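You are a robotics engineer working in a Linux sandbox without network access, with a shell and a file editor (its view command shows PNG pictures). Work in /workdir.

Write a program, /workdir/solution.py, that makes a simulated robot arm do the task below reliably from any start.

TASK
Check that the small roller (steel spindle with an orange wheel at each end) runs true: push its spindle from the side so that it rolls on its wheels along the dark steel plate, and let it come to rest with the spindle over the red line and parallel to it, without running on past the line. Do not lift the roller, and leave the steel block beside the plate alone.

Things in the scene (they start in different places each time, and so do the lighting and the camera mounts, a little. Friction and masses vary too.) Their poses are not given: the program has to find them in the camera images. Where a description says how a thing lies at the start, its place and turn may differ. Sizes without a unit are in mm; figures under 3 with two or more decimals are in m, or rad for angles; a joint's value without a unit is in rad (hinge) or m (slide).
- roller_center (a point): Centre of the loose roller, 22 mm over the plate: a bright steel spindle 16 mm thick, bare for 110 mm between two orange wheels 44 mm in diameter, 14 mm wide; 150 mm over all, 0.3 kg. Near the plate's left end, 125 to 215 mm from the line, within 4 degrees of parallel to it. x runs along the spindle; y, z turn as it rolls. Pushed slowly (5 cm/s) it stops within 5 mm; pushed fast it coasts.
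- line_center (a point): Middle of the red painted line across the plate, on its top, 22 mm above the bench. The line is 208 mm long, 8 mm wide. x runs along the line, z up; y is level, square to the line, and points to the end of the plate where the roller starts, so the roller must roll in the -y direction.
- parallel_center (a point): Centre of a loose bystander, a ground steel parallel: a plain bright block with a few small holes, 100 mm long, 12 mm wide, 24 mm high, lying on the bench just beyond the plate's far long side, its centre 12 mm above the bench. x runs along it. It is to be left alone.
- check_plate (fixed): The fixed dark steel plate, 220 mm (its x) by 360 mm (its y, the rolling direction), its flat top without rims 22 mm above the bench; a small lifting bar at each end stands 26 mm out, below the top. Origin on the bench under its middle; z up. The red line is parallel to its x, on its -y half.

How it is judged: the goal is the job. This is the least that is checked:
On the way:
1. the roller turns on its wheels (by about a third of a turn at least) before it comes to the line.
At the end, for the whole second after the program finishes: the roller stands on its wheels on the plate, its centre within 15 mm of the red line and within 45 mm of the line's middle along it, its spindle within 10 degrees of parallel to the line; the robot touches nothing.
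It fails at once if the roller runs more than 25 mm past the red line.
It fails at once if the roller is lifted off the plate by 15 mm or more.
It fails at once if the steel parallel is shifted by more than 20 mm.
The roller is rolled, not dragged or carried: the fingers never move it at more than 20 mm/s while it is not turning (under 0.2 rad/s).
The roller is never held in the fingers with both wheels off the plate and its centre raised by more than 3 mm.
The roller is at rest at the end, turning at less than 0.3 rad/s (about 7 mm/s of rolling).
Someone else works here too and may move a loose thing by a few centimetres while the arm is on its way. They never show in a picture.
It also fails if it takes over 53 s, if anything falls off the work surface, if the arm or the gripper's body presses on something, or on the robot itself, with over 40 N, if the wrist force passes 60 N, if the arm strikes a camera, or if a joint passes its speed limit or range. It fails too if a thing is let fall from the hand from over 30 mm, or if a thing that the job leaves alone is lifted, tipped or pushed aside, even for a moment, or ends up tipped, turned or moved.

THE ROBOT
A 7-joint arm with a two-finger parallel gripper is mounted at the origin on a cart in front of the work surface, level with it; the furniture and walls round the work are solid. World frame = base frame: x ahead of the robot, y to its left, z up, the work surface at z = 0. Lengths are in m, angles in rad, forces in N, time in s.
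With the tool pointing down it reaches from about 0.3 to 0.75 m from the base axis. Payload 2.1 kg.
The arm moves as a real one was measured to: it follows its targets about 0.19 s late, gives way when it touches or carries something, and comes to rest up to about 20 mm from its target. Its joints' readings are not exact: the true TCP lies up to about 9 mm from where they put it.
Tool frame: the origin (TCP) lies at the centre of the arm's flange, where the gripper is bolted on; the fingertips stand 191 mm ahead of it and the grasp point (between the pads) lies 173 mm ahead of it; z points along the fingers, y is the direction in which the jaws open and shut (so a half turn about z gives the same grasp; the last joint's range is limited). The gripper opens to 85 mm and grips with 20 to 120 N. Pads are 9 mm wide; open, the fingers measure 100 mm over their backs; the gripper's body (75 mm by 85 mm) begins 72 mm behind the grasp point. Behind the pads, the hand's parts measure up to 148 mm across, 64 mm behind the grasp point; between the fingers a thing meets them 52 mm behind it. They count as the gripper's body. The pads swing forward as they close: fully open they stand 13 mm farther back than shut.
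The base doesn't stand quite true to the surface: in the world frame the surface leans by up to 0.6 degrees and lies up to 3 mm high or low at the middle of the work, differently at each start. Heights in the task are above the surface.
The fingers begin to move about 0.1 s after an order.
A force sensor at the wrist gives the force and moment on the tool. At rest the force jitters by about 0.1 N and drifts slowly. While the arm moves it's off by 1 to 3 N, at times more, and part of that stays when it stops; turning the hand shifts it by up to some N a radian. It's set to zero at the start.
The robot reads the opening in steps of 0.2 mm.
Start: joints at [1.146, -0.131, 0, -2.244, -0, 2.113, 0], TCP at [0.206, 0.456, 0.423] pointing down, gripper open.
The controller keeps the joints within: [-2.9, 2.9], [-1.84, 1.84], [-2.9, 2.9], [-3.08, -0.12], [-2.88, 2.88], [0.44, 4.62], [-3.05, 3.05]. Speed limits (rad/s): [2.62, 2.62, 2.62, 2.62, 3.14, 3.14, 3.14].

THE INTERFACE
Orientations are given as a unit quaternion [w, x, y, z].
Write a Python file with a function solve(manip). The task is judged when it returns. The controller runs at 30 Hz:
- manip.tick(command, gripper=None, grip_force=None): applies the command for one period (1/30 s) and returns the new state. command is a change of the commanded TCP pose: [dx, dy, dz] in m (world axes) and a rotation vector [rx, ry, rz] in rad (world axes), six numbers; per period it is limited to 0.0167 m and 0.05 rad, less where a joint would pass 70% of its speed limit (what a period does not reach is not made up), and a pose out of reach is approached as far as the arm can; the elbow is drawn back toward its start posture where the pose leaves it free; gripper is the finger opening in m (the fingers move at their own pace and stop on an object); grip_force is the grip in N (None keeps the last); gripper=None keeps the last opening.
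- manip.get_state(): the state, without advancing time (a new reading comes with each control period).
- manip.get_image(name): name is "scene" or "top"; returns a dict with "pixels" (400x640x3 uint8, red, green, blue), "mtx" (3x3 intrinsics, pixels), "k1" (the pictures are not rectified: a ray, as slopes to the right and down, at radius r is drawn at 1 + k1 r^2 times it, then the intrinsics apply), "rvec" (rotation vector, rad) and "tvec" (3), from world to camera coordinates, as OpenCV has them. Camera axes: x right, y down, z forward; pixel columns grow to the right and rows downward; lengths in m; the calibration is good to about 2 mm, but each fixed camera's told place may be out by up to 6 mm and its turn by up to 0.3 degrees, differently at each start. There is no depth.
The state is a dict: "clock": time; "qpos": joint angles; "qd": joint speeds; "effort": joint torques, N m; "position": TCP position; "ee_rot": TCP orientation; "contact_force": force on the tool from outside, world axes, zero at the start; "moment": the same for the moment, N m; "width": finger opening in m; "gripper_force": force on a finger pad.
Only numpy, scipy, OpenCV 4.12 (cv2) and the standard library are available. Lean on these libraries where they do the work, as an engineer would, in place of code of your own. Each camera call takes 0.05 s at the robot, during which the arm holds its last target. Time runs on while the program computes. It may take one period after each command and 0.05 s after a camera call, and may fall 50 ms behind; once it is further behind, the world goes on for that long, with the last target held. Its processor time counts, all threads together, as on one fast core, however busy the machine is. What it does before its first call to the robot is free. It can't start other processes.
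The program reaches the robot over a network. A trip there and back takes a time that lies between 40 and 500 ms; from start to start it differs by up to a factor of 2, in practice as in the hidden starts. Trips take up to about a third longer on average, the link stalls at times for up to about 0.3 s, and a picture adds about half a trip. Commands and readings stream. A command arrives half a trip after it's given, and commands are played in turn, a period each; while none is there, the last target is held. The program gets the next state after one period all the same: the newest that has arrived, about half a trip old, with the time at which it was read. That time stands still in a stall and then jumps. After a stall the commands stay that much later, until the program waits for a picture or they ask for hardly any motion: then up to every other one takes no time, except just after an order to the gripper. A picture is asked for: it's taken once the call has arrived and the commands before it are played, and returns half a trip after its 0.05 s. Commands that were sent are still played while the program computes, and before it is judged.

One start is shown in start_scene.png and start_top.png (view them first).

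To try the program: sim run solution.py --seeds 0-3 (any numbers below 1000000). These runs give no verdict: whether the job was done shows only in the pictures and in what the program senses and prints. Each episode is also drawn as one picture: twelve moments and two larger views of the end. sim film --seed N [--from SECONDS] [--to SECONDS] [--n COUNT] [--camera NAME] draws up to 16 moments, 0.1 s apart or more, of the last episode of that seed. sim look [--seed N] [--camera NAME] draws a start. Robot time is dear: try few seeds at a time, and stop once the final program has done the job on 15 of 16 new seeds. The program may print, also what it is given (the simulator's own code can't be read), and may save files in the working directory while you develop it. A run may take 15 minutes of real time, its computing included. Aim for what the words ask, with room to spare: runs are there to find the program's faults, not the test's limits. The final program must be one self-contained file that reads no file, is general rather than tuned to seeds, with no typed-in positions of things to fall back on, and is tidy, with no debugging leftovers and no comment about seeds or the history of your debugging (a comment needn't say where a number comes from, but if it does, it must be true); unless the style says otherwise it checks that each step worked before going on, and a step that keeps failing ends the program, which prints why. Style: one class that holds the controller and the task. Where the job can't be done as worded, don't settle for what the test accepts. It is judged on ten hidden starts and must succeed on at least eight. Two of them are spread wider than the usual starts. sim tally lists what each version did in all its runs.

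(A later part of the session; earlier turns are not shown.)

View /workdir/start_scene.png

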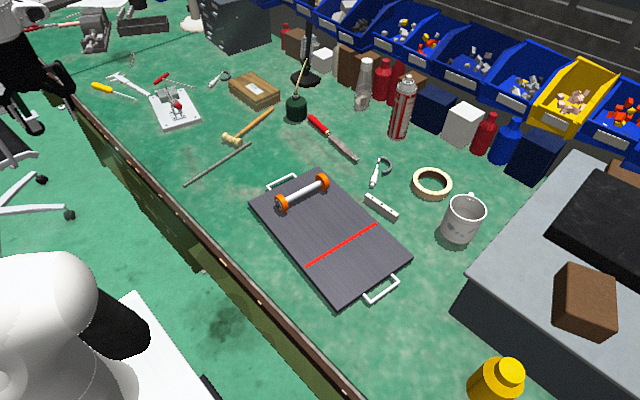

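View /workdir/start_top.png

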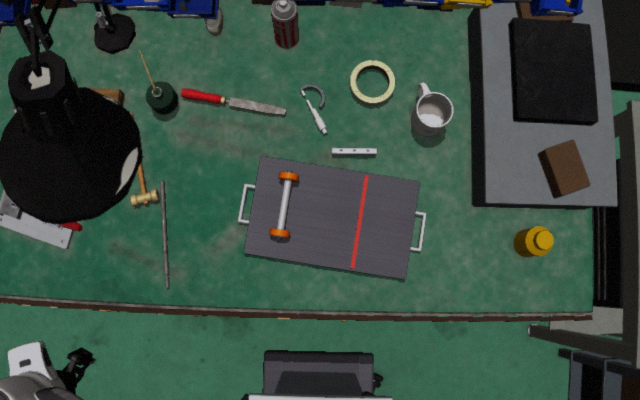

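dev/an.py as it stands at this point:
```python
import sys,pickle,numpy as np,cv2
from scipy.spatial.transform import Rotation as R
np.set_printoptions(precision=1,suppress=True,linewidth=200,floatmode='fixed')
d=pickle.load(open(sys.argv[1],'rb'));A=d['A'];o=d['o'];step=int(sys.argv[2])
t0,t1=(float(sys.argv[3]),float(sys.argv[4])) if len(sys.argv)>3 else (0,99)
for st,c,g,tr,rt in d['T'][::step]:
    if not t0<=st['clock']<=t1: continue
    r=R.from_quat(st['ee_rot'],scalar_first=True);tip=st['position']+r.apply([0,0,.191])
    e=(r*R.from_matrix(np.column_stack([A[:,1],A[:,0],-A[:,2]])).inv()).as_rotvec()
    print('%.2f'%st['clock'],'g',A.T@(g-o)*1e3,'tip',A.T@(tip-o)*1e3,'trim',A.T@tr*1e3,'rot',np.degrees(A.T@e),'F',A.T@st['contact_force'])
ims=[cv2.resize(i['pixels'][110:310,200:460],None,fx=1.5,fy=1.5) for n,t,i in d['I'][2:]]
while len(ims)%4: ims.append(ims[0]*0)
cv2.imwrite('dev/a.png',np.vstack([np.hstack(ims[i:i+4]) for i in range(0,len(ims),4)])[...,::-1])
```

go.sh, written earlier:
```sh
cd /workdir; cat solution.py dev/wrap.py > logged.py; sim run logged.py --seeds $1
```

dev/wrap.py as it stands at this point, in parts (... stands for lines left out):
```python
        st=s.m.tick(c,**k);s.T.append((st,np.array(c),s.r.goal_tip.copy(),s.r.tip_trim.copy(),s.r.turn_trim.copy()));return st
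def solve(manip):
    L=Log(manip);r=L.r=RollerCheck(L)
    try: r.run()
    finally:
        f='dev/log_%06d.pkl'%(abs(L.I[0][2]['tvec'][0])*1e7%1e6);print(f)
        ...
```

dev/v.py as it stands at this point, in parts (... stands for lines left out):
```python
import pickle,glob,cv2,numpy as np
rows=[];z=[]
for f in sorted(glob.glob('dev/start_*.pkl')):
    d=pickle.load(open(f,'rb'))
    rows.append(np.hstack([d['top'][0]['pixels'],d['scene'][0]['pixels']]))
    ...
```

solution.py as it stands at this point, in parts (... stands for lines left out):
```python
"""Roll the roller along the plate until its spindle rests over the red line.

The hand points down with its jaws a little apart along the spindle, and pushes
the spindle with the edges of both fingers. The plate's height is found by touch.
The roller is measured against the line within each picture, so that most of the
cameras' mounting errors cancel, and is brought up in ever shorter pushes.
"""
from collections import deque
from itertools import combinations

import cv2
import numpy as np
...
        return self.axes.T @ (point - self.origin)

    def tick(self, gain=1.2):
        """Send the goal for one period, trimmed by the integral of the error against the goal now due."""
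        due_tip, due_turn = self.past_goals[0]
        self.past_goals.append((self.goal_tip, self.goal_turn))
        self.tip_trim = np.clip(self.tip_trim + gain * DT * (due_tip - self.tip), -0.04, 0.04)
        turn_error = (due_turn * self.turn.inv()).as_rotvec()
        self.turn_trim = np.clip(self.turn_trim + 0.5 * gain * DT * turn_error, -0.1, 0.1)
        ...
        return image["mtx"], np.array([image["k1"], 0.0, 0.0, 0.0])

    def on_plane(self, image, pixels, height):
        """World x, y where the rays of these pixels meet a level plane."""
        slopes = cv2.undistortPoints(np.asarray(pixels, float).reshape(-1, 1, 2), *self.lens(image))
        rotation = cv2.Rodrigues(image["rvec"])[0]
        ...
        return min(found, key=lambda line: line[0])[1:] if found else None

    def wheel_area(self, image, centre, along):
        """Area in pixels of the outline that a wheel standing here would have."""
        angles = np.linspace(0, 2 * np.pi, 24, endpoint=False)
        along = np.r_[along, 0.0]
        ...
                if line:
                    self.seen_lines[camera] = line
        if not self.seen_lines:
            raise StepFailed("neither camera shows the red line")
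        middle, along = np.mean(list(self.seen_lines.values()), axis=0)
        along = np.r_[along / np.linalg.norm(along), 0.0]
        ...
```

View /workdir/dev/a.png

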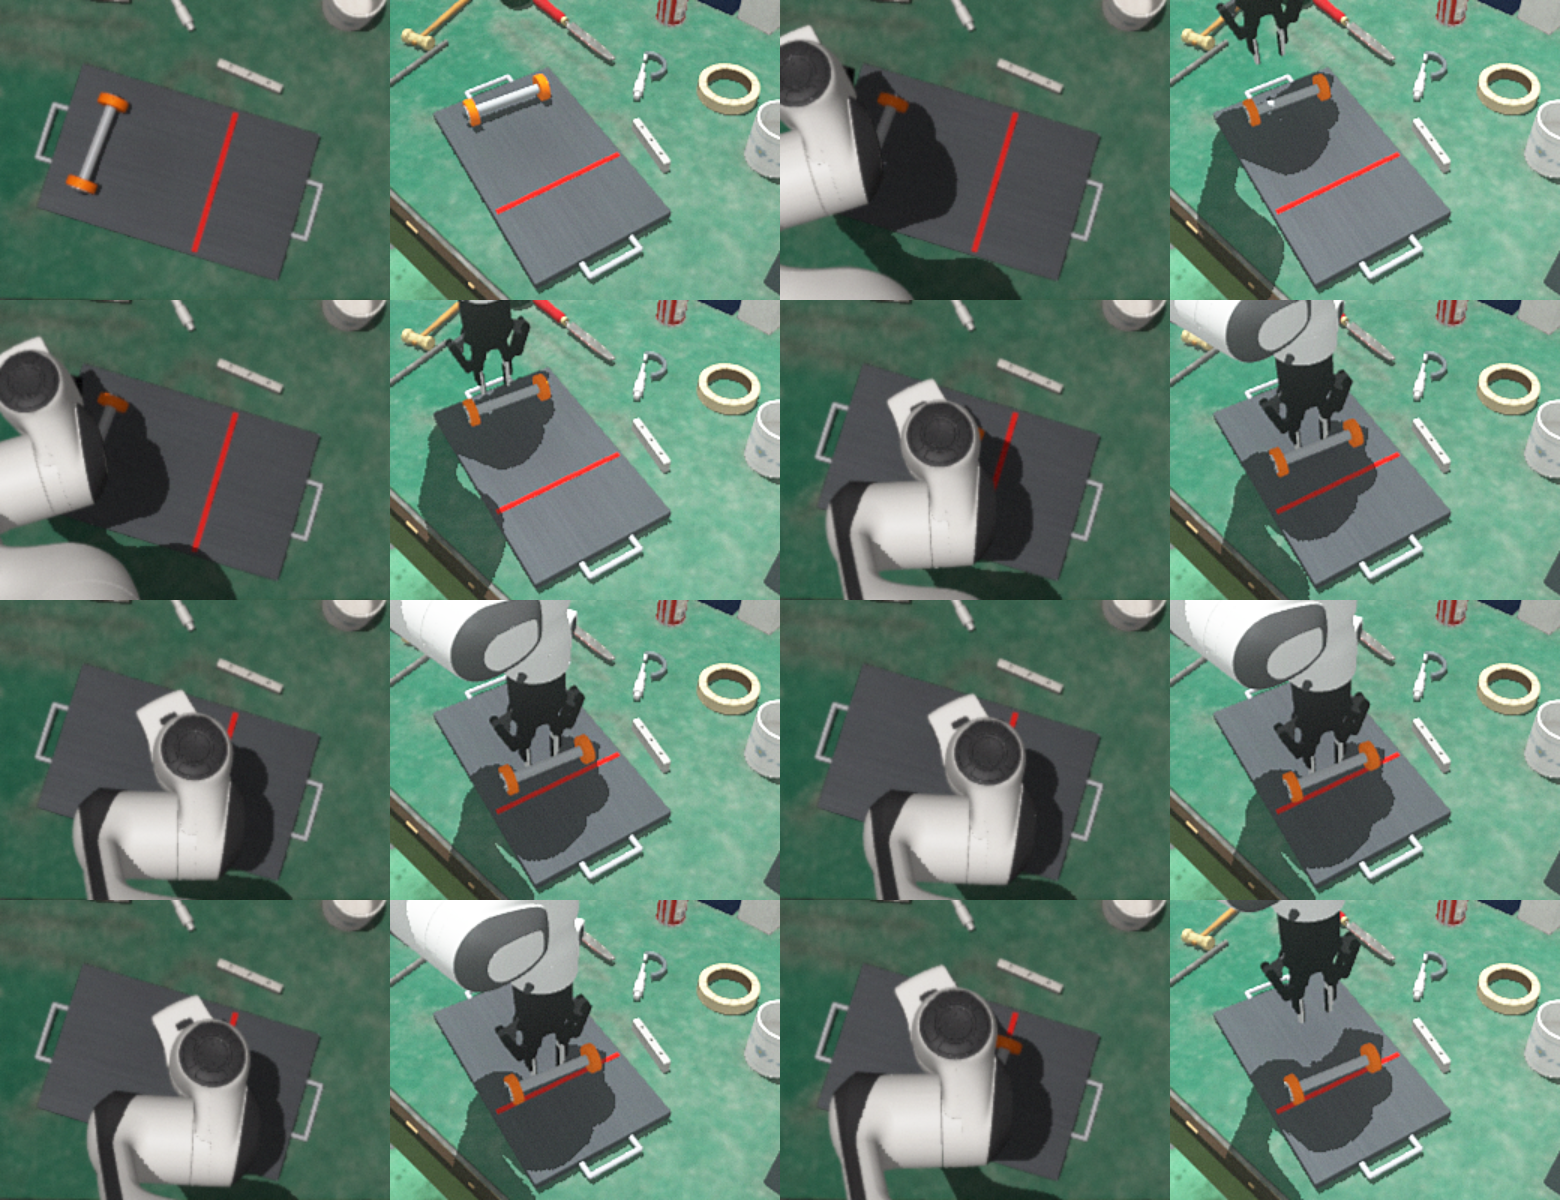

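```bash
cd /workdir; cat > solution.py <<'E'
"""Roll the roller along the plate until its spindle rests over the red line.

The hand points down with its jaws a little apart along the spindle, and pushes
the spindle with the edges of the fingers. The plate's height is found by touch.
The roller is measured against the line as the same camera saw it, so that most
of the camera's mounting error cancels, and is brought up in ever shorter pushes.

The 'line frame' has its origin at the line's middle on the plate's top, x along
the line away from the robot, y toward the roller's end of the plate, and z up.
"""
from collections import deque
from itertools import combinations

import cv2
import numpy as np
from scipy.spatial.transform import Rotation

cv2.setNumThreads(1)

DT = 1 / 30
ARM_LAG = 0.19
EXPOSURE = 0.05
CAMERAS = ("scene", "top")
UP = np.array([0.0, 0.0, 1.0])

# Sizes of the things and of the hand (m).
PLATE_TOP = 0.022
PLATE_WIDTH = 0.220
PLATE_LENGTH = 0.360
LINE_LENGTH = 0.208
WHEEL_RADIUS = 0.022
WHEEL_WIDTH = 0.014
WHEEL_SPACING = 0.124
SPINDLE_RADIUS = 0.008
FINGER_LENGTH = 0.191
PAD_WIDTH = 0.009

# Hues (degrees).
RED = (-16, 12)
ORANGE = (14, 48)

# The plan (m). Heights are those of the fingertips over the plate.
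OPENING = 0.036
TRAVEL_HEIGHT = 0.072
FEEL_HEIGHT = 0.025
PUSH_HEIGHT = 0.012
STAND_OFF = 0.042      # the fingers come down this far behind the spindle
FIRST_STOP = 0.030     # the long push leaves the roller this far from the line
AIM = 0.0015           # pushing ends with the roller this near the line
ACCEPT = 0.006         # the last look must find it this near
SHIFTED = 0.007        # a roller this far from where it was has been moved
AT_REST = 0.002        # the most that two looks at a resting roller may differ
SIDE_LIMIT = 0.045
SKEW_LIMIT = np.radians(10)

# Forces (N), speeds (m/s, rad/s) and times (s).
TOUCH_FORCE = 3.5
BUMP_FORCE = 12.0
TRAVEL_SPEED = 0.22
HOVER_SPEED = 0.15
NEAR_SPEED = 0.07
ROLL_SPEED = 0.03
CREEP_SPEED = 0.012
TURN_SPEED = 0.6
LAST_APPROACH_TIME = 36.0
LAST_PUSH_TIME = 44.0


class RollerCheck:
    """The controller and the task. A step that fails raises RuntimeError with the reason."""

    def __init__(self, manip):
        self.manip = manip
        self.state = manip.get_state()
        self.sent_position, self.sent_turn = np.array(self.state["position"]), self.turn
        self.goal_tip, self.goal_turn = self.tip, self.turn
        self.tip_trim, self.turn_trim = np.zeros(3), np.zeros(3)
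        self.past_goals = None
        self.picture_times = []
        self.seen_lines = {}
        self.origin = self.axes = None
        self.roller = self.skew = None

    # ---------------------------------------------------------------- the arm

    @property
    def turn(self):
        return Rotation.from_quat(self.state["ee_rot"], scalar_first=True)

    @property
    def tip(self):
        return self.state["position"] + self.turn.apply(FINGER_LENGTH * UP)

    def to_line(self, point):
        return self.axes.T @ (point - self.origin)

    def measure_lag(self):
        """Set how long a goal takes to show in the readings. A picture costs a trip and a half."""
        trip = np.clip((np.median(self.picture_times) - EXPOSURE) / 1.5, 0.04, 0.6)
        periods = round((ARM_LAG + trip) / DT) + 1
        self.past_goals = deque([(self.goal_tip, self.goal_turn)], maxlen=periods)

    def tick(self, pushing=False):
        """Send the goal for one period, trimmed by the integral of the error against the goal now due.

        While pushing, the trim along the plate is frozen, as it would make the fingers overshoot.
        """
        due_tip, due_turn = self.past_goals[0]
        self.past_goals.append((self.goal_tip, self.goal_turn))
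        gain = 0.45 / self.past_goals.maxlen
        tip_error = np.clip(self.axes.T @ (due_tip - self.tip), -0.008, 0.008)
        if pushing:
            tip_error[1] = 0.0
        turn_error = np.clip((due_turn * self.turn.inv()).as_rotvec(), -0.03, 0.03)
        self.tip_trim = np.clip(self.tip_trim + gain * self.axes @ tip_error, -0.035, 0.035)
        self.turn_trim = np.clip(self.turn_trim + gain / 2 * turn_error, -0.1, 0.1)

        turn = Rotation.from_rotvec(self.turn_trim) * self.goal_turn
        position = self.goal_tip + self.tip_trim - turn.apply(FINGER_LENGTH * UP)
        command = np.r_[position - self.sent_position, (turn * self.sent_turn.inv()).as_rotvec()]
        self.sent_position, self.sent_turn = position, turn
        self.state = self.manip.tick(command)

    def hold(self, seconds, pushing=False):
        """Keep the goal until the arm has caught up with it, and for so many seconds more."""
        for _ in range(self.past_goals.maxlen + round(seconds / DT)):
            self.tick(pushing)

    def glide(self, place, height, speed, turn=None, pushing=False):
        """Lead the fingertips straight to a point of the line frame, yielding the change of force."""
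        start, start_turn = self.goal_tip, self.goal_turn
        path = self.origin + self.axes @ np.r_[place, height] - start
        swing = np.zeros(3) if turn is None else (turn * start_turn.inv()).as_rotvec()
        periods = max(np.linalg.norm(path) / speed, np.linalg.norm(swing) / TURN_SPEED) / DT
        pace = np.convolve(np.ones(int(periods) + 1), np.hanning(8 + int(60 * speed)))
        start_force = np.array(self.state["contact_force"])
        for share in np.cumsum(pace) / pace.sum():
            self.goal_tip = start + share * path
            self.goal_turn = Rotation.from_rotvec(share * swing) * start_turn
            self.tick(pushing)
            yield self.state["contact_force"] - start_force

    def move(self, place, height, speed, turn=None, pushing=False):
        """Glide to a point, giving up if the hand runs into something."""
        for force in self.glide(place, height, speed, turn, pushing):
            if np.linalg.norm(force) > BUMP_FORCE:
                raise RuntimeError("the hand ran into something")

    def rise(self):
        """Lift the hand straight up. The force is not watched, as leaving a contact changes it."""
        x, y, height = self.to_line(self.goal_tip)
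        for _ in self.glide((x, y), max(height, TRAVEL_HEIGHT), NEAR_SPEED):
            pass

    # ------------------------------------------------------------ the cameras

    def picture(self, camera):
        asked = self.state["clock"]
        image = self.manip.get_image(camera)
        self.state = self.manip.get_state()
        self.picture_times.append(self.state["clock"] - asked)
        return image

    @staticmethod
    def lens(image):
        return image["mtx"], np.array([image["k1"], 0.0, 0.0, 0.0])

    def on_plane(self, image, pixels, height):
        """World x, y where the rays of these pixels meet a level plane."""
        slopes = cv2.undistortPoints(np.asarray(pixels, float).reshape(-1, 1, 2), *self.lens(image))
        rotation = cv2.Rodrigues(image["rvec"])[0]
        eye = -rotation.T @ image["tvec"]
        rays = np.c_[slopes[:, 0], np.ones(len(slopes))] @ rotation
        return (eye + rays * (height - eye[2]) / rays[:, 2:])[:, :2]

    @staticmethod
    def patches(image, hues, least_area):
        """Pixels (column, row) of each strongly coloured patch with a hue in this range."""
        hue, saturation, value = cv2.split(cv2.cvtColor(image["pixels"], cv2.COLOR_RGB2HSV))
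        wanted = ((2 * np.arange(256) - hues[0]) % 360 <= hues[1] - hues[0]).astype(np.uint8)
        mask = cv2.LUT(hue, wanted) & (saturation > 125) & (value > 55)
        _, labels, stats, _ = cv2.connectedComponentsWithStats(mask)
        return [np.argwhere(labels[y:y + h, x:x + w] == label)[:, ::-1] + (x, y)
                for label, (x, y, w, h, area) in enumerate(stats) if label and area >= least_area]

    def see_line(self, image):
        """The red line's middle and direction in the world as this picture has them, or None."""
        found = []
        for pixels in self.patches(image, RED, 100):
            points = self.on_plane(image, pixels, PLATE_TOP)
            mean, directions = cv2.PCACompute(points, None)
            along = directions[0] * np.sign(directions[0, 0])
            reach = (points - mean) @ along
            misfit = abs(np.ptp(reach) - LINE_LENGTH)
            if misfit < 0.02 and np.ptp(points @ directions[1]) < 0.02:
                found.append((misfit, mean[0] + along * (reach.min() + reach.max()) / 2, along))
        return min(found, key=lambda line: line[0])[1:] if found else None

    def wheel_area(self, image, centre, along):
        """Area in pixels of the outline that a wheel standing here would have."""
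        angles = np.linspace(0, 2 * np.pi, 24, endpoint=False)
        along = np.r_[along, 0.0]
        rim = WHEEL_RADIUS * (np.outer(np.cos(angles), np.cross(UP, along)) + np.outer(np.sin(angles), UP))
        rim += np.r_[centre, PLATE_TOP + WHEEL_RADIUS]
        rims = np.vstack([rim + side * WHEEL_WIDTH / 2 * along for side in (-1, 1)])
        pixels, _ = cv2.projectPoints(rims, image["rvec"], image["tvec"], *self.lens(image))
        return cv2.contourArea(cv2.convexHull(pixels.astype(np.float32)))

    def see_wheels(self, camera, image):
        """Line-frame x, y of the wheels that show whole on the plate, in order of x."""
        middle, along = self.seen_lines[camera]
        wheels = []
        for pixels in self.patches(image, ORANGE, 30):
            hull = cv2.convexHull(pixels.astype(np.int32))
            moments = cv2.moments(hull)
            if not moments["m00"]:
                continue
            centroid = np.array([moments["m10"], moments["m01"]]) / moments["m00"]
            centre = self.on_plane(image, centroid, PLATE_TOP + WHEEL_RADIUS)[0]
            x, y = np.array([along, [-along[1], along[0]]]) @ (centre - middle)
            if abs(x) > PLATE_WIDTH / 2 + WHEEL_WIDTH or not -2 * WHEEL_RADIUS < y < PLATE_LENGTH:
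                continue
            area = moments["m00"] + cv2.arcLength(hull, True) / 2
            if 0.85 < area / self.wheel_area(image, centre, along) < 1.4:
                wheels.append((x, y))
        return np.array(sorted(wheels))

    def see_roller(self):
        """Update the roller's place and skew in the line frame. False if no camera shows it.

        If the hand hides one wheel the other one serves, since rolling keeps the skew.
        """
        lone_wheels = []
        for camera in filter(self.seen_lines.get, CAMERAS):
            wheels = self.see_wheels(camera, self.picture(camera))
            for near, far in combinations(wheels, 2):
                spindle = far - near
                if abs(np.linalg.norm(spindle) - WHEEL_SPACING) < 0.008:
                    self.roller, self.skew = (near + far) / 2, np.arctan2(spindle[1], spindle[0])
                    return True
            if len(wheels) == 1:
                lone_wheels.append(wheels[0])
        if not lone_wheels or self.roller is None:
            return False
        half_spindle = WHEEL_SPACING / 2 * np.array([np.cos(self.skew), np.sin(self.skew)])
        self.roller = lone_wheels[0] - np.sign(lone_wheels[0][0] - self.roller[0]) * half_spindle
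        return True

    # ---------------------------------------------------------------- the job

    def find_line(self):
        """Set the line frame from the mean of what the cameras show."""
        for camera in CAMERAS * 2:
            if camera not in self.seen_lines and (line := self.see_line(self.picture(camera))):
                self.seen_lines[camera] = line
        if not self.seen_lines:
            raise RuntimeError("neither camera shows the red line")
        middle, along = np.mean(list(self.seen_lines.values()), axis=0)
        along = np.r_[along / np.linalg.norm(along), 0.0]
        self.origin = np.r_[middle, PLATE_TOP]
        self.axes = np.column_stack([along, np.cross(UP, along), UP])

    def find_roller(self):
        if not any(self.see_roller() for _ in range(3)):
            raise RuntimeError("neither camera shows the roller on the plate")

    def roller_shift(self):
        """Look again, and tell how far the roller is from where it was last seen."""
        before = self.roller
        self.find_roller()
        return np.linalg.norm(self.roller - before)

    def track(self, y):
        """The point at this y of the straight track that the roller's centre rolls along."""
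        return self.roller[0] + (self.roller[1] - y) * np.tan(self.skew), y

    def hand_turn(self):
        """Pointing down, with the jaws along the spindle."""
        spindle = self.axes @ (np.cos(self.skew), np.sin(self.skew), 0.0)
        return Rotation.from_matrix(np.column_stack([np.cross(UP, spindle), spindle, -UP]))

    def feel_plate(self):
        """Touch the bare plate lightly near the line, to learn its height in the arm's own readings."""
        spot = (0.0, self.roller[1] / 4)
        self.move(spot, TRAVEL_HEIGHT, TRAVEL_SPEED, self.hand_turn())
        for _ in range(2):
            self.move(spot, FEEL_HEIGHT, NEAR_SPEED)
            self.hold(0.3)
            touched = any(force[2] > TOUCH_FORCE for force in self.glide(spot, -FEEL_HEIGHT, CREEP_SPEED))
            height = self.tip[2]
            # The commands still on their way would carry free fingers on down.
            self.hold(0.0)
            stopped = height - self.tip[2] < 0.0015
            if touched and stopped:
                self.origin[2] = height
            self.rise()
            if touched and stopped:
                return
        raise RuntimeError("the fingers did not feel the plate")

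    def get_behind(self):
        """Lower the fingers behind the spindle, looking before and after in case the roller was moved."""
        for _ in range(4):
            spot = self.track(self.roller[1] + STAND_OFF)
            self.move(spot, TRAVEL_HEIGHT, HOVER_SPEED, self.hand_turn())
            self.hold(0.2)
            if self.roller_shift() > SHIFTED:
                continue
            self.move(self.track(self.roller[1] + STAND_OFF), PUSH_HEIGHT, NEAR_SPEED)
            self.hold(0.2)
            if self.roller_shift() < SHIFTED and self.to_line(self.tip)[2] < WHEEL_RADIUS:
                return
            self.rise()
        raise RuntimeError("the fingers could not be set down behind the roller")

    def push(self, distance, speed):
        y = self.to_line(self.goal_tip)[1] - distance
        self.move(self.track(y), PUSH_HEIGHT, speed, pushing=True)

    def roll_to_line(self):
        """Meet the spindle slowly, roll it most of the way, then close the rest by eye."""
        first_roll = np.clip(self.roller[1] - FIRST_STOP, -0.012, 0.015)
        long_roll = self.roller[1] - FIRST_STOP - first_roll
        self.push(STAND_OFF - SPINDLE_RADIUS - PAD_WIDTH / 2 + first_roll, CREEP_SPEED)
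        if long_roll > 0:
            self.push(long_roll, ROLL_SPEED)
        for _ in range(8):
            self.hold(0.35, pushing=True)
            if not self.see_roller():
                return
            left = self.roller[1]
            missed = self.to_line(self.tip)[1] < left - SPINDLE_RADIUS
            if left < AIM or missed or self.state["clock"] > LAST_PUSH_TIME:
                return
            self.push(left if left < 0.01 else 0.8 * left, CREEP_SPEED)

    def withdraw(self):
        """Back away from the spindle before rising, so that the fingers do not rub it."""
        self.push(-0.025, ROLL_SPEED)
        self.rise()
        self.hold(0.1)

    def check_result(self):
        if not any(self.roller_shift() < AT_REST for _ in range(3)):
            raise RuntimeError("the roller has not come to rest")
        x, y = self.roller
        result = (f"the roller rests {1000 * y:+.1f} mm before the line, {1000 * x:+.1f} mm from its middle, "
                  f"{np.degrees(self.skew):+.1f} degrees from parallel")
        if abs(y) > ACCEPT or abs(x) > SIDE_LIMIT or abs(self.skew) > SKEW_LIMIT:
            raise RuntimeError(result)
        print(f"Done: {result}.")

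    def run(self):
        try:
            self.find_line()
            self.find_roller()
            self.measure_lag()
            self.feel_plate()
            for _ in range(3):
                self.get_behind()
                self.roll_to_line()
                self.withdraw()
                self.find_roller()
                if self.roller[1] < ACCEPT or self.state["clock"] > LAST_APPROACH_TIME:
                    break
            self.check_result()
        except RuntimeError as reason:
            print(f"Stopped: {reason}.")
            if self.past_goals:
                self.rise()


def solve(manip):
    RollerCheck(manip).run()
E
python3 - <<'E'
s=open('/workdir/solution.py').read()
s=s.replace('''        spot = (0.0, self.roller[1] / 4)
''','''        spot = (0.0, self.roller[1] / 4)
        self.state = self.manip.tick(np.zeros(6), gripper=OPENING)
''')
open('/workdir/solution.py','w').write(s)
s=open('/workdir/dev/wrap.py').read()
s=s.replace("    try: r.run()","""    sr=r.see_roller
    def see():
        n=len(L.I);ok=sr();print('%.1f'%r.state['clock'],ok,len(L.I)-n,np.round(r.roller*1e3,1),'%.1f'%np.degrees(r.skew),'tip',np.round(r.to_line(r.tip)*1e3,1));return ok
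    r.see_roller=see
    try: r.run()""").replace("print(f)","print(f,'origin',r.origin,'yaw %.0f'%np.degrees(np.arctan2(r.axes[1,0],r.axes[0,0])),'lag',r.past_goals.maxlen,list(r.seen_lines))")
open('/workdir/dev/wrap.py','w').write(s)
E
cat > dev/lamp.py <<'E'
import sys;sys.path.insert(0,'.')
import pickle,glob,numpy as np,cv2
from solution import *
from scipy.optimize import least_squares
r=RollerCheck.__new__(RollerCheck);S=[]
for f in sorted(glob.glob('dev/start_*.pkl')):
    im=pickle.load(open(f,'rb'))['top'][0]
    m=(cv2.GaussianBlur(im['pixels'],(3,3),0).max(2)<38).astype(np.uint8);m=cv2.morphologyEx(m,cv2.MORPH_OPEN,np.ones((7,7)))
    n,l=cv2.connectedComponents(m);p=np.argwhere(l==l[170,60])[:,::-1];h=cv2.convexHull(p.astype(np.int32))[:,0]
    S.append((im,h[(h[:,1]>125)&(h[:,0]>3)]))
for z in (.4,.5,.6,.7,.8,.9,1.0):
    C=np.array([least_squares(lambda c:np.linalg.norm(r.on_plane(im,h,z)-c[:2],axis=1)-c[2],[.5,.4,.1],loss='soft_l1',f_scale=.002).x for im,h in S]);print(z,C.mean(0).round(3),C.std(0).round(4))
E
python3 dev/lamp.py; bash dev/go.sh 1-3
```

```text
0.4 [0.618 0.445 0.129] [0.0076 0.0046 0.0014]
0.5 [0.598 0.401 0.116] [0.0066 0.0041 0.0013]
0.6 [0.577 0.357 0.103] [0.0057 0.0037 0.0012]
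0.7 [0.556 0.312 0.089] [0.0051 0.0034 0.0011]
0.8 [0.535 0.268 0.076] [0.0048 0.0032 0.001 ]
0.9 [0.514 0.224 0.063] [0.0049 0.0031 0.001 ]
1.0 [0.493 0.18  0.05 ] [0.0053 0.0032 0.001 ]
seed 1: ran (33.98 s)
  peaks (forces smoothed over 0.04 s; joint_speed as a share of its limit): {'wrist_N': 14.09, 'joint_speed': 0.28}
  printed:
    0.7 True 1 [  2.3 148.8] 0.1 tip [-180.   633.7  207.8]
    13.2 True 1 [  2.5 148.9] 0.2 tip [ -1.4 194.8  73.8]
    15.3 True 1 [  2.4 148.8] 0.1 tip [ -1.8 191.   10.5]
    24.0 True 1 [ 2.9 33.9] -0.2 tip [ 2.6 42.6 11.6]
    27.6 True 1 [2.7 4.8] -0.7 tip [ 2.7 13.8 11.8]
    29.2 True 1 [ 2.8 -0.3] -0.8 tip [ 2.9  8.8 11.8]
    32.3 True 1 [3.  0.7] 0.3 tip [ 2.2 37.6 73.1]
    32.6 True 1 [2.9 0.7] 0.2 tip [ 2.  37.6 73.1]
    Done: the roller rests +0.7 mm before the line, +2.9 mm from its middle, +0.2 degrees from parallel.
    dev/log_887129.pkl origin [ 0.5482 -0.1079  0.0258] yaw 15 lag 11 ['scene', 'top']
seed 2: ran (34.51 s, 0.06 s of it while the program computed)
  peaks (forces smoothed over 0.04 s; joint_speed as a share of its limit): {'wrist_N': 14.74, 'joint_speed': 0.21}
  printed:
    0.8 True 1 [ -7.5 169.5] -2.4 tip [-404.4  397.5  207.8]
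    12.8 True 1 [ -7.7 169.6] -2.4 tip [ -4.7 220.2  70.5]
    14.8 True 1 [ -7.9 169.1] -2.8 tip [ -3.8 212.7   9.7]
    24.4 True 1 [-13.9  31.6] -2.4 tip [-14.6  44.4  12. ]
    27.8 True 1 [-15.   6.] -2.1 tip [-14.7  18.9  12. ]
    29.5 True 1 [-15.4   0.1] -2.1 tip [-14.9  12.8  11.9]
    32.8 True 1 [-15.4  -0. ] -2.0 tip [-11.9  40.3  79. ]
    33.1 True 1 [-15.4  -0. ] -2.2 tip [-12.2  40.2  79.4]
    Done: the roller rests -0.0 mm before the line, -15.4 mm from its middle, -2.2 degrees from parallel.
    dev/log_902530.pkl origin [ 0.5016 -0.0289  0.0246] yaw -14 lag 11 ['scene', 'top']
seed 3: ran (35.03 s)
  peaks (forces smoothed over 0.04 s; joint_speed as a share of its limit): {'wrist_N': 16.32, 'joint_speed': 0.29}
  printed:
    0.9 True 1 [  9.8 151.7] 0.4 tip [-223.2  562.6  207.9]
    13.7 True 1 [  9.8 151.9] 0.3 tip [  6.2 200.5  74.7]
    16.1 True 1 [  9.7 151.7] 0.2 tip [  7.9 193.1  11. ]
    25.0 True 1 [ 9.5 29.1] 0.1 tip [ 8.6 44.7 14.8]
    28.3 True 1 [9.3 4.7] 0.1 tip [10.4 21.4 11.4]
    30.0 True 1 [9.3 0.4] 0.1 tip [10.3 17.  11.8]
    33.3 True 1 [9.3 0.6] -0.1 tip [ 8.8 41.9 72.1]
    33.6 True 1 [9.5 0.5] 0.2 tip [ 8.8 41.9 72.3]
    Done: the roller rests +0.5 mm before the line, +9.5 mm from its middle, +0.2 degrees from parallel.
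    dev/log_934512.pkl origin [ 0.4585 -0.0951  0.0211] yaw 3 lag 12 ['scene', 'top']
seed 1 drawn, picture: /workdir/pics/film_8_1.png
seed 2 drawn, picture: /workdir/pics/film_8_2.png
seed 3 drawn, picture: /workdir/pics/film_8_3.png
3 run
```

View /workdir/pics/film_8_1.png

```bash
cd /workdir; python3 dev/an.py dev/log_934512.pkl 6 5 34 | cut -c1-150; sim tally
```

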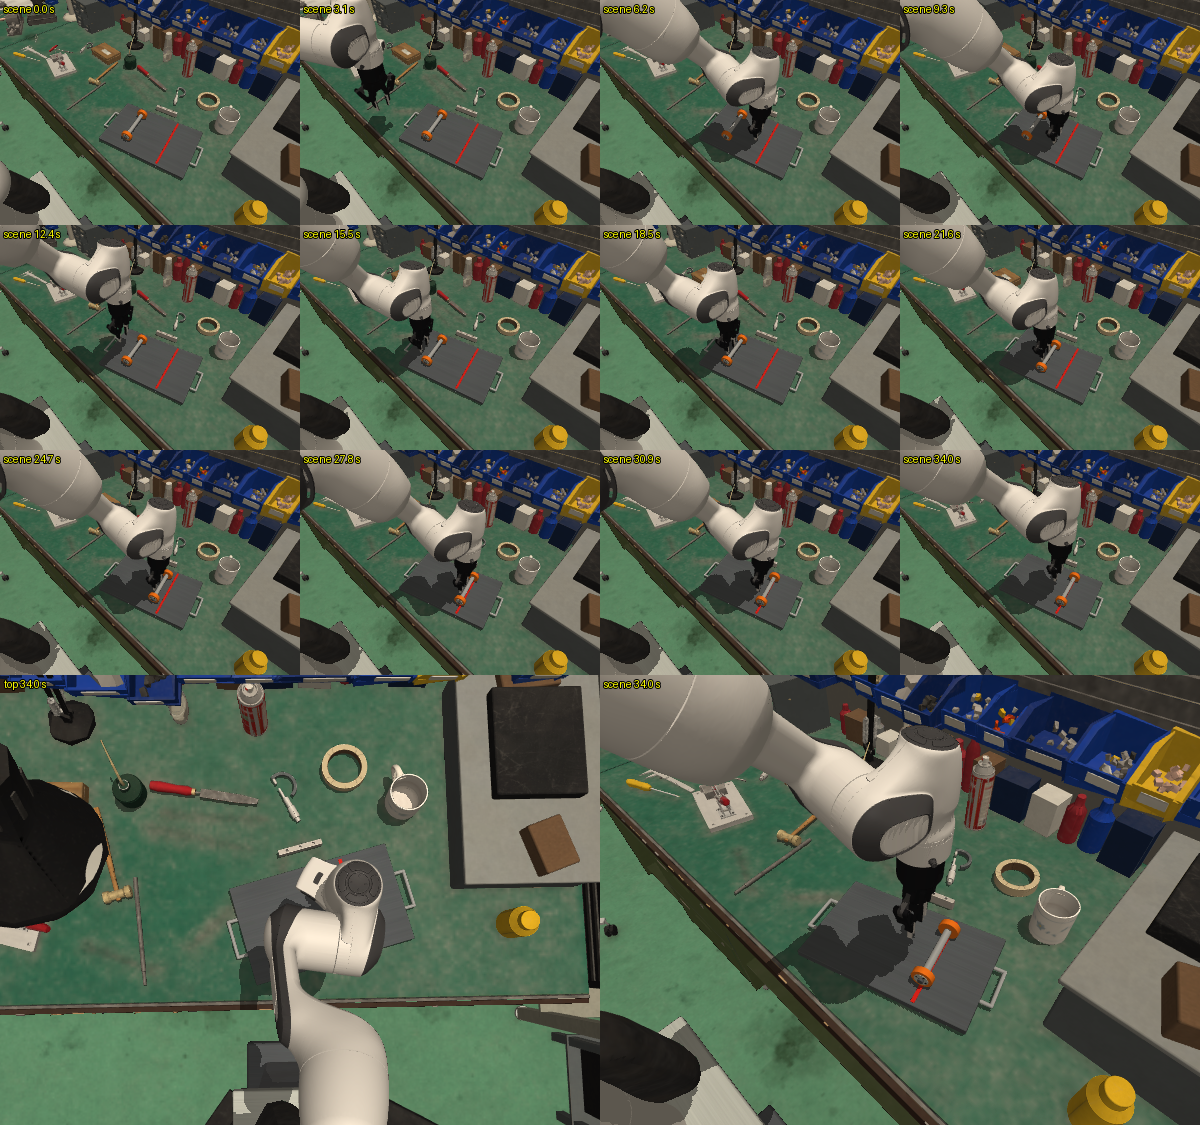

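```text
5.15 g [-0.0 37.9 28.3] tip [ 5.6 26.3 55.2] trim [ 11.6 -11.3  -3.7] rot [-0.3  0.0  1.2] F [-0.4  0.2  0.2]
5.34 g [-0.0 37.9 25.9] tip [ 6.3 27.3 42.9] trim [10.2 -9.5 -4.6] rot [-0.4  0.2  1.2] F [-0.7  0.2  0.2]
5.55 g [-0.0 37.9 25.9] tip [ 6.7 28.4 29.5] trim [ 8.7 -7.7 -5.5] rot [-0.5  0.3  1.1] F [ 0.0 -0.1 -0.8]
5.76 g [-0.0 37.9 25.9] tip [ 5.9 29.4 21.9] trim [ 7.3 -5.9 -5.3] rot [-0.6  0.5  1.2] F [-0.3  0.3  0.1]
5.94 g [-0.0 37.9 25.9] tip [ 5.6 30.7 20.6] trim [ 6.0 -4.2 -4.3] rot [-0.5  0.5  1.2] F [-0.4  0.5 -0.2]
6.15 g [-0.0 37.9 25.8] tip [ 4.9 32.3 19.4] trim [ 4.8 -2.7 -3.0] rot [-0.3  0.5  1.3] F [-0.7  0.2 -0.2]
6.37 g [-0.0 37.9 23.7] tip [ 4.2 34.0 18.3] trim [ 3.7 -1.5 -1.4] rot [-0.2  0.5  1.4] F [-0.6  0.4 -0.2]
6.57 g [-0.0 37.9 21.3] tip [ 3.8 35.4 17.6] trim [ 2.8 -0.8  0.4] rot [-0.0  0.5  1.5] F [-0.5  0.4  0.3]
6.76 g [-0.0 37.9 18.9] tip [ 3.2 36.5 16.6] trim [ 2.0 -0.3  2.0] rot [0.1 0.5 1.5] F [-0.3  0.6  0.1]
6.96 g [-0.0 37.9 16.5] tip [ 2.5 37.3 15.5] trim [ 1.4 -0.1  3.4] rot [0.2 0.4 1.5] F [-0.6  0.4  0.1]
7.17 g [-0.0 37.9 14.1] tip [ 1.7 38.0 14.5] trim [ 0.9 -0.0  4.5] rot [0.3 0.4 1.5] F [-0.6 -0.0 -0.1]
7.32 g [-0.0 37.9 11.7] tip [ 1.3 38.3 13.8] trim [ 0.5 -0.1  5.2] rot [0.3 0.3 1.5] F [-0.7  0.1 -0.2]
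7.56 g [-0.0 37.9  9.3] tip [ 0.5 38.7 12.7] trim [ 0.3 -0.2  5.6] rot [0.4 0.2 1.5] F [-0.4  0.1 -0.2]
7.76 g [-0.0 37.9  6.9] tip [-0.0 38.8 12.0] trim [ 0.3 -0.3  5.7] rot [0.5 0.1 1.5] F [-0.6  0.1  0.1]
7.96 g [-0.0 37.9  4.5] tip [-0.6 39.0 11.1] trim [ 0.3 -0.6  5.4] rot [0.5 0.0 1.4] F [-0.5  0.1  0.1]
8.12 g [-0.0 37.9  2.1] tip [-1.0 39.3 10.5] trim [ 0.5 -0.9  4.7] rot [ 0.6 -0.1  1.3] F [-0.4 -0.2  0.1]
8.37 g [-0.0 37.9 -0.3] tip [-1.7 39.7  9.4] trim [ 0.8 -1.2  3.7] rot [ 0.6 -0.2  1.1] F [-0.6 -0.1  0.1]
8.57 g [-0.0 37.9 -2.7] tip [-2.3 39.9  8.5] trim [ 1.2 -1.6  2.4] rot [ 0.6 -0.3  0.9] F [-0.4  0.2 -0.2]
8.75 g [-0.0 37.9 -5.1] tip [-2.5 39.6  6.7] trim [ 1.8 -2.0  0.8] rot [ 0.5 -0.4  0.9] F [-0.6  0.4 -0.1]
8.94 g [-0.0 37.9 -7.5] tip [-2.7 39.2  3.2] trim [ 2.3 -2.4 -0.8] rot [ 0.5 -0.4  0.8] F [-0.3  0.2 -0.0]
9.16 g [-0.0 37.9 -9.5] tip [-2.7 38.9  0.0] trim [ 3.0 -2.6 -2.1] rot [ 0.4 -0.4  0.7] F [-5.0  1.5  9.4]
9.34 g [-0.0 37.9 -9.5] tip [-2.7 38.9 -0.0] trim [ 3.6 -2.9 -3.5] rot [ 0.4 -0.4  0.7] F [-5.5  1.2 10.5]
9.56 g [-0.0 37.9 -9.5] tip [-2.7 38.9 -0.1] trim [ 4.2 -3.1 -5.3] rot [ 0.4 -0.4  0.7] F [-5.6  1.1 12.4]
9.74 g [-0.0 37.9 -5.4] tip [-2.7 39.0 -0.1] trim [ 4.8 -3.3 -7.1] rot [ 0.3 -0.4  0.6] F [-6.1  1.4 13.2]
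9.95 g [-0.0 37.9  8.0] tip [-2.7 38.9 -0.1] trim [ 5.4 -3.6 -8.9] rot [ 0.3 -0.4  0.6] F [-6.6  1.4 14.5]
10.15 g [-0.0 37.9 21.9] tip [-2.6 38.9 -0.1] trim [  6.0  -3.8 -10.6] rot [ 0.2 -0.4  0.6] F [-6.5  1.7 14.4]
10.37 g [-0.0 37.9 35.9] tip [-2.5 38.9  0.1] trim [  6.6  -4.0 -10.1] rot [ 0.1 -0.4  0.6] F [-6.4  1.8  7.0]
10.56 g [-0.0 37.9 49.9] tip [ 0.4 37.7  1.8] trim [ 7.0 -4.2 -8.3] rot [-0.1 -0.6  0.6] F [-0.7  0.8 -0.3]
10.76 g [-0.0 37.9 63.8] tip [ 5.5 36.3  9.5] trim [ 6.3 -3.9 -6.5] rot [-0.2 -1.0  0.5] F [-0.5  0.5 -1.4]
10.95 g [-0.0 37.9 71.8] tip [ 7.7 36.4 24.1] trim [ 4.9 -3.6 -4.7] rot [-0.1 -1.0  0.5] F [-0.3  0.5 -0.7]
11.08 g [ 0.0 38.1 72.0] tip [ 8.2 36.7 35.6] trim [ 3.1 -3.3 -2.9] rot [-0.0 -1.0  0.5] F [-0.5  0.9 -1.1]
11.36 g [ 0.5 46.4 72.0] tip [ 7.2 37.6 56.0] trim [ 1.4 -3.1 -1.1] rot [ 0.2 -1.0  0.5] F [-0.7  0.5  0.5]
11.57 g [ 2.1 72.0 72.0] tip [ 6.2 37.9 61.6] trim [-0.2 -3.1  0.7] rot [ 0.2 -1.0  0.5] F [-0.9  0.4 -0.0]
11.75 g [  3.9 101.2  72.0] tip [ 5.5 41.2 62.1] trim [-1.4 -2.4  2.5] rot [ 0.2 -0.7  0.4] F [-0.4 -0.4 -0.7]
11.95 g [  5.7 130.4  72.0] tip [ 6.6 57.9 63.5] trim [-2.4 -0.6  4.3] rot [ 0.3 -0.5  0.3] F [ 0.3  0.2 -0.7]
12.12 g [  7.4 159.6  72.0] tip [ 8.3 82.1 65.5] trim [-3.4  1.2  6.0] rot [ 0.3 -0.4  0.3] F [-0.2  0.3  0.8]
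12.37 g [  9.0 185.2  72.0] tip [  8.9 122.8  68.1] trim [-4.3  3.0  7.2] rot [ 0.3 -0.2  0.4] F [-0.7  0.3 -0.5]
12.57 g [  9.5 193.5  72.0] tip [  7.2 154.0  69.2] trim [-4.6  4.8  7.9] rot [ 0.3 -0.2  0.5] F [-0.1 -0.3  0.1]
12.77 g [  9.5 193.7  72.0] tip [  4.5 183.2  70.0] trim [-4.1  6.5  8.5] rot [ 0.3 -0.2  0.5] F [-0.6  0.3 -0.4]
12.97 g [  9.5 193.7  72.0] tip [  3.6 199.8  71.8] trim [-2.9  6.5  8.8] rot [ 0.3 -0.2  0.5] F [ 0.0  0.8 -0.1]
13.17 g [  9.5 193.7  72.0] tip [  4.1 201.9  72.7] trim [-1.6  4.8  8.7] rot [ 0.3 -0.2  0.5] F [-0.7  0.2 -0.2]
13.79 g [  9.5 193.7  71.8] tip [  6.4 200.0  74.8] trim [-0.6  3.2  8.3] rot [ 0.2 -0.3  0.3] F [-0.7  0.1  0.1]
13.98 g [  9.5 193.7  63.9] tip [  6.5 200.0  74.8] trim [0.0 1.8 7.7] rot [ 0.2 -0.2  0.3] F [-0.9  0.4 -0.1]
14.18 g [  9.6 193.8  50.1] tip [  6.5 199.5  74.8] trim [0.7 0.4 7.0] rot [ 0.1 -0.3  0.3] F [-0.5  0.3 -0.1]
14.38 g [  9.6 193.8  36.2] tip [  5.6 197.4  72.5] trim [ 1.4 -0.7  5.7] rot [-0.0  0.0  0.3] F [-0.5  0.5  0.7]
14.60 g [  9.6 193.9  22.4] tip [  2.9 194.9  60.3] trim [ 2.7 -1.3  3.9] rot [-0.2  0.9  0.3] F [-0.7 -0.2  0.1]
14.79 g [  9.6 193.9  12.6] tip [  3.7 193.6  45.2] trim [ 4.1 -1.4  2.1] rot [-0.3  1.1  0.4] F [-0.7  0.2  0.1]
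14.93 g [  9.6 193.9  12.0] tip [  4.5 193.1  33.7] trim [ 5.3 -1.3  0.3] rot [-0.3  1.1  0.4] F [-1.2 -0.1  0.2]
15.20 g [  9.6 193.9  12.0] tip [  5.1 192.7  15.5] trim [ 6.5 -1.1 -1.3] rot [-0.3  1.1  0.4] F [-0.5  0.2 -0.1]
15.39 g [  9.6 193.9  12.0] tip [  4.9 192.7  12.2] trim [ 7.5 -0.8 -1.6] rot [-0.3  1.1  0.5] F [-0.4  0.4 -0.1]
16.11 g [  9.6 193.9  12.0] tip [  8.0 193.1  11.0] trim [ 8.3 -0.6 -1.6] rot [-0.2  0.6  0.5] F [-0.7  0.1 -0.4]
16.32 g [  9.6 192.1  12.0] tip [  8.3 193.2  11.1] trim [ 8.7 -0.6 -1.4] rot [-0.2  0.6  0.5] F [-0.7  0.2  0.0]
16.52 g [  9.6 189.7  12.0] tip [  8.4 193.0  11.1] trim [ 8.9 -0.6 -1.2] rot [-0.3  0.6  0.5] F [-0.8  0.2 -0.1]
16.72 g [  9.6 187.3  12.0] tip [  8.9 191.8  11.2] trim [ 9.1 -0.6 -1.0] rot [-0.3  0.5  0.3] F [-0.6  0.0  0.1]
16.93 g [  9.6 185.0  12.0] tip [  9.7 189.4  11.2] trim [ 9.2 -0.6 -0.8] rot [-0.3  0.4  0.1] F [-0.6  0.9  0.1]
17.13 g [  9.6 182.6  12.0] tip [ 10.3 187.3  11.4] trim [ 9.2 -0.6 -0.6] rot [-0.3  0.4 -0.2] F [-0.5  0.5 -0.3]
17.30 g [  9.7 180.2  12.0] tip [ 10.7 185.7  11.4] trim [ 9.0 -0.6 -0.5] rot [-0.4  0.3 -0.4] F [-0.4  0.2 -0.3]
17.53 g [  9.7 177.8  12.0] tip [ 11.3 183.4  11.5] trim [ 8.7 -0.6 -0.4] rot [-0.4  0.3 -0.6] F [-0.7  0.2 -0.4]
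17.73 g [  9.7 175.4  12.0] tip [ 11.7 181.6  11.5] trim [ 8.3 -0.6 -0.3] rot [-0.4  0.2 -0.8] F [-0.3  0.6 -0.1]
17.93 g [  9.7 173.0  12.0] tip [ 12.1 179.8  11.6] trim [ 7.8 -0.6 -0.2] rot [-0.4  0.2 -1.0] F [-0.4  0.5 -0.2]
18.13 g [  9.7 170.7  12.0] tip [ 12.5 177.9  11.6] trim [ 7.2 -0.6 -0.1] rot [-0.5  0.2 -1.0] F [-0.4 -0.1  0.1]
18.31 g [  9.7 168.3  12.0] tip [ 12.8 176.0  11.6] trim [ 6.5 -0.6  0.0] rot [-0.5  0.2 -0.8] F [-0.2  0.5  0.2]
18.52 g [  9.7 165.9  12.0] tip [ 13.0 173.8  11.6] trim [ 5.8 -0.6  0.1] rot [-0.5  0.2 -0.6] F [-0.0  0.5  0.1]
18.69 g [  9.7 163.5  12.0] tip [ 13.4 172.1  11.6] trim [ 5.0 -0.6  0.2] rot [-0.6  0.1 -0.4] F [-0.7  0.7 -0.4]
18.92 g [  9.7 161.1  12.0] tip [ 13.3 169.9  11.4] trim [ 4.2 -0.6  0.3] rot [-0.6  0.1 -0.1] F [-0.4  0.4  0.2]
19.10 g [  9.7 158.7  12.0] tip [ 12.9 168.1  10.9] trim [ 3.4 -0.6  0.5] rot [-0.6  0.1  0.0] F [-0.5  0.5 -0.2]
19.33 g [  9.7 156.4  12.0] tip [ 12.3 164.9  10.1] trim [ 2.8 -0.6  0.8] rot [-0.6  0.1  0.2] F [-0.6  0.3  0.0]
19.53 g [  9.7 154.0  12.0] tip [ 11.9 162.2   9.6] trim [ 2.2 -0.6  1.3] rot [-0.6  0.2  0.3] F [-0.2  0.3  0.0]
19.73 g [  9.7 151.6  12.0] tip [ 11.5 159.7   9.2] trim [ 1.8 -0.6  1.8] rot [-0.7  0.2  0.4] F [-0.4  0.6  0.2]
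19.93 g [  9.8 149.5  12.0] tip [ 11.3 156.9   8.9] trim [ 1.4 -0.6  2.5] rot [-0.6  0.2  0.5] F [-0.9  0.6  0.3]
20.13 g [  9.8 149.2  12.0] tip [ 11.2 154.5   8.7] trim [ 1.0 -0.6  3.2] rot [-0.6  0.2  0.5] F [-0.6  0.4 -0.2]
20.31 g [  9.8 144.4  12.0] tip [ 11.1 152.6   8.5] trim [ 0.7 -0.6  4.0] rot [-0.5  0.2  0.5] F [-1.0  0.5 -0.2]
20.52 g [  9.8 138.4  12.0] tip [ 11.0 151.7   8.5] trim [ 0.4 -0.6  4.8] rot [-0.4  0.3  0.5] F [-0.7  0.6 -0.2]
20.73 g [  9.8 132.5  12.0] tip [ 11.1 148.4   9.3] trim [ 0.1 -0.6  5.5] rot [-0.3  0.2  0.5] F [-1.3  0.5 -0.0]
20.93 g [  9.8 126.5  12.0] tip [ 11.0 141.7  10.2] trim [-0.1 -0.6  6.0] rot [-0.3  0.1  0.5] F [0.0 0.5 0.5]
21.13 g [  9.8 120.5  12.0] tip [ 10.8 135.3  10.9] trim [-0.4 -0.6  6.3] rot [-0.2  0.1  0.5] F [-0.1  0.7  0.1]
21.33 g [  9.9 114.5  12.0] tip [ 10.5 129.5  11.5] trim [-0.6 -0.6  6.5] rot [-0.2  0.1  0.5] F [-0.6  0.7 -0.6]
21.52 g [  9.9 108.5  12.0] tip [ 10.4 124.0  11.8] trim [-0.7 -0.6  6.6] rot [-0.1  0.0  0.5] F [-0.2  1.1  0.0]
21.72 g [  9.9 102.5  12.0] tip [ 10.2 118.0  12.1] trim [-0.8 -0.6  6.6] rot [-0.1  0.0  0.5] F [-0.4  0.4  0.9]
21.93 g [ 9.9 96.6 12.0] tip [ 10.1 111.5  12.2] trim [-0.9 -0.6  6.6] rot [-0.1  0.0  0.5] F [-0.8  0.5  0.5]
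22.08 g [ 9.9 90.6 12.0] tip [ 10.0 107.0  12.2] trim [-0.9 -0.6  6.6] rot [-0.1  0.0  0.5] F [-0.4  0.5 -0.3]
22.30 g [10.0 84.6 12.0] tip [  9.7 100.5  12.2] trim [-0.9 -0.6  6.5] rot [-0.0  0.0  0.5] F [-1.0  0.6  0.2]
22.53 g [10.0 78.6 12.0] tip [ 9.4 93.5 12.2] trim [-0.8 -0.6  6.5] rot [-0.0  0.0  0.4] F [-0.1  0.1  0.2]
22.73 g [10.0 72.6 12.0] tip [ 9.0 87.6 12.2] trim [-0.7 -0.6  6.4] rot [0.0 0.0 0.5] F [-0.2  0.8  0.4]
22.93 g [10.0 66.6 12.0] tip [ 8.6 81.6 12.2] trim [-0.4 -0.6  6.4] rot [0.0 0.0 0.5] F [-0.2  0.3  0.4]
23.12 g [10.0 60.7 12.0] tip [ 8.1 76.2 12.2] trim [-0.1 -0.6  6.4] rot [0.0 0.0 0.5] F [-0.3  0.8 -0.3]
23.32 g [10.1 54.7 12.0] tip [ 7.5 70.0 12.2] trim [ 0.4 -0.6  6.3] rot [0.1 0.0 0.5] F [-0.1  0.2  0.0]
23.51 g [10.1 48.7 12.0] tip [ 6.9 64.7 12.2] trim [ 1.0 -0.6  6.3] rot [0.1 0.0 0.4] F [-0.6  0.4 -0.2]
23.73 g [10.1 43.3 12.0] tip [ 6.1 58.3 12.2] trim [ 1.8 -0.6  6.2] rot [ 0.1 -0.0  0.5] F [-0.3  0.6  0.2]
23.93 g [10.1 42.7 12.0] tip [ 5.3 52.5 12.2] trim [ 2.7 -0.6  6.1] rot [ 0.1 -0.0  0.5] F [-0.2  0.7  0.4]
24.12 g [10.1 42.7 12.0] tip [ 5.4 47.4 12.7] trim [ 3.8 -0.6  6.1] rot [ 0.1 -0.1  0.4] F [-0.6  0.7 -0.0]
24.31 g [10.1 42.7 12.0] tip [ 6.1 45.4 13.3] trim [ 4.8 -0.6  5.8] rot [ 0.1 -0.2  0.4] F [-0.7  0.3 -0.4]
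24.53 g [10.1 42.7 12.0] tip [ 7.2 45.3 13.9] trim [ 5.6 -0.6  5.5] rot [ 0.1 -0.3  0.4] F [-0.5  0.5  0.0]
25.08 g [10.1 42.4 12.0] tip [ 8.7 44.6 14.8] trim [ 6.0 -0.6  4.9] rot [ 0.0 -0.4  0.3] F [-0.7  0.6 -0.2]
25.30 g [10.0 40.1 12.0] tip [ 8.7 44.6 14.8] trim [ 6.3 -0.6  4.3] rot [ 0.0 -0.4  0.3] F [-0.8  0.7 -0.2]
25.52 g [10.0 37.8 12.0] tip [ 8.8 44.0 14.9] trim [ 6.6 -0.6  3.6] rot [ 0.0 -0.5  0.3] F [-0.7  0.6 -0.0]
25.69 g [ 9.9 35.4 12.0] tip [ 8.9 42.1 15.2] trim [ 6.9 -0.6  2.9] rot [ 0.0 -0.5  0.3] F [-0.5  0.2  0.3]
25.89 g [ 9.9 33.0 12.0] tip [ 9.0 39.6 15.4] trim [ 7.1 -0.6  2.2] rot [ 0.0 -0.5  0.3] F [-0.6  0.6  0.3]
26.12 g [ 9.8 30.7 12.0] tip [ 9.1 36.9 15.4] trim [ 7.3 -0.6  1.4] rot [-0.0 -0.6  0.3] F [-0.6  0.8 -0.1]
26.32 g [ 9.7 28.3 12.0] tip [ 9.1 34.7 14.7] trim [ 7.5 -0.6  0.7] rot [-0.0 -0.5  0.3] F [ 0.0  0.4 -0.0]
26.50 g [ 9.7 25.9 12.0] tip [ 9.3 32.5 13.9] trim [ 7.6 -0.6  0.2] rot [-0.0 -0.5  0.3] F [-0.6  0.8  0.0]
26.72 g [ 9.6 23.6 12.0] tip [ 9.5 30.1 13.1] trim [ 7.7 -0.6 -0.2] rot [-0.0 -0.4  0.3] F [-0.5  0.5  0.0]
26.92 g [ 9.6 21.2 12.0] tip [ 9.7 27.8 12.5] trim [ 7.7 -0.6 -0.4] rot [-0.0 -0.4  0.3] F [-0.4  0.5 -0.2]
27.09 g [ 9.5 19.5 12.0] tip [ 9.9 25.7 12.1] trim [ 7.7 -0.6 -0.4] rot [-0.0 -0.4  0.3] F [-0.6  0.5 -0.1]
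27.31 g [ 9.5 19.4 12.0] tip [10.1 23.2 11.8] trim [ 7.6 -0.6 -0.4] rot [-0.0 -0.4  0.3] F [-0.9  0.6 -0.1]
27.52 g [ 9.5 19.4 12.0] tip [10.2 21.2 11.6] trim [ 7.5 -0.6 -0.4] rot [-0.0 -0.4  0.3] F [-0.7  0.4 -0.6]
27.70 g [ 9.5 19.4 12.0] tip [10.3 21.0 11.5] trim [ 7.3 -0.6 -0.3] rot [ 0.0 -0.4  0.3] F [-0.6  0.1 -0.2]
27.91 g [ 9.5 19.4 12.0] tip [10.3 21.3 11.4] trim [ 7.2 -0.6 -0.1] rot [ 0.0 -0.4  0.3] F [-0.6  0.2 -0.2]
28.50 g [ 9.5 18.5 12.0] tip [10.4 21.3 11.4] trim [ 7.0 -0.6 -0.0] rot [ 0.1 -0.4  0.3] F [-0.5  0.2 -0.3]
28.68 g [ 9.3 16.1 12.0] tip [10.4 21.3 11.4] trim [ 6.8 -0.6  0.1] rot [ 0.1 -0.4  0.3] F [-0.6  0.2 -0.2]
28.89 g [ 9.3 14.8 12.0] tip [10.4 20.6 11.5] trim [ 6.6 -0.6  0.3] rot [ 0.1 -0.4  0.3] F [-0.5  0.6 -0.3]
29.09 g [ 9.3 14.8 12.0] tip [10.4 18.4 11.7] trim [ 6.3 -0.6  0.4] rot [ 0.0 -0.4  0.3] F [-0.4  0.3  0.2]
29.30 g [ 9.3 14.8 12.0] tip [10.3 16.7 11.9] trim [ 6.1 -0.6  0.4] rot [ 0.0 -0.4  0.3] F [-0.5  0.4  0.2]
29.50 g [ 9.3 14.8 12.0] tip [10.3 16.8 11.9] trim [ 5.9 -0.6  0.4] rot [ 0.1 -0.4  0.3] F [-0.7  0.4 -0.2]
30.05 g [ 9.3 14.8 12.0] tip [10.3 17.0 11.8] trim [ 5.7 -0.6  0.5] rot [ 0.1 -0.4  0.3] F [-0.5  0.3 -0.1]
30.27 g [ 9.3 17.6 12.0] tip [10.3 17.0 11.8] trim [ 5.4 -0.6  0.5] rot [ 0.1 -0.4  0.3] F [-0.4  0.3 -0.0]
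30.48 g [ 9.3 23.4 12.0] tip [10.2 17.1 11.8] trim [ 5.2 -0.6  0.6] rot [ 0.1 -0.4  0.3] F [-0.4  0.1 -0.2]
30.68 g [ 9.3 29.2 12.0] tip [10.7 19.1 11.8] trim [ 4.9 -0.6  0.6] rot [ 0.1 -0.4  0.6] F [-0.5  0.2  0.0]
30.87 g [ 9.3 35.0 12.0] tip [11.5 23.1 11.7] trim [ 4.5 -0.6  0.7] rot [ 0.2 -0.5  1.0] F [-0.2  0.4  0.0]
31.06 g [ 9.3 39.6 12.0] tip [12.4 27.2 11.8] trim [ 4.0 -0.6  0.7] rot [ 0.3 -0.5  1.5] F [-0.1 -0.2  0.1]
31.27 g [ 9.3 39.8 12.2] tip [13.1 31.3 11.7] trim [ 3.2 -0.2  0.8] rot [ 0.3 -0.5  1.9] F [-0.6  0.3 -0.2]
31.47 g [ 9.3 39.8 20.1] tip [13.7 34.9 11.7] trim [2.3 0.9 0.8] rot [ 0.4 -0.5  2.1] F [-0.4  0.4 -0.3]
31.66 g [ 9.3 39.8 33.9] tip [13.6 36.4 11.6] trim [1.3 1.9 0.9] rot [ 0.4 -0.4  2.0] F [-0.6  0.3  0.2]
31.87 g [ 9.3 39.8 47.8] tip [12.1 37.4 11.7] trim [0.4 2.5 1.8] rot [ 0.5 -0.1  1.8] F [-0.5  0.1 -1.0]
32.02 g [ 9.3 39.8 61.6] tip [11.1 38.7 17.4] trim [-0.1  2.9  3.6] rot [0.6 0.1 1.7] F [-0.7  0.3 -0.6]
32.24 g [ 9.3 39.8 71.4] tip [10.8 40.0 33.9] trim [-0.5  3.0  5.4] rot [0.6 0.1 1.5] F [-0.5 -0.0 -0.7]
32.46 g [ 9.3 39.8 72.0] tip [10.1 41.0 52.0] trim [-0.8  2.8  7.2] rot [0.7 0.0 1.3] F [-0.9  0.1  0.1]
32.67 g [ 9.3 39.8 72.0] tip [ 9.6 41.6 66.4] trim [-0.9  2.5  9.0] rot [ 0.7 -0.1  1.1] F [-0.2  0.1  0.6]
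32.86 g [ 9.3 39.8 72.0] tip [ 9.4 41.7 71.6] trim [-1.0  2.1  9.6] rot [ 0.7 -0.2  1.0] F [-0.5  0.4 -0.0]
version 1, probe.py: 4 runs, on seeds 0-3; peak wrist force 0 N, highest fall 0 mm, largest shift of a thing to be left alone 0 mm
version 2, logged.py: 1 runs, on seeds 0; peak wrist force 8 N, highest fall 0 mm, largest shift of a thing to be left alone 0 mm
version 3, logged.py: 3 runs, on seeds 1-3; peak wrist force 16 N, highest fall 0 mm, largest shift of a thing to be left alone 0 mm
The program as it stands hasn't run.
```

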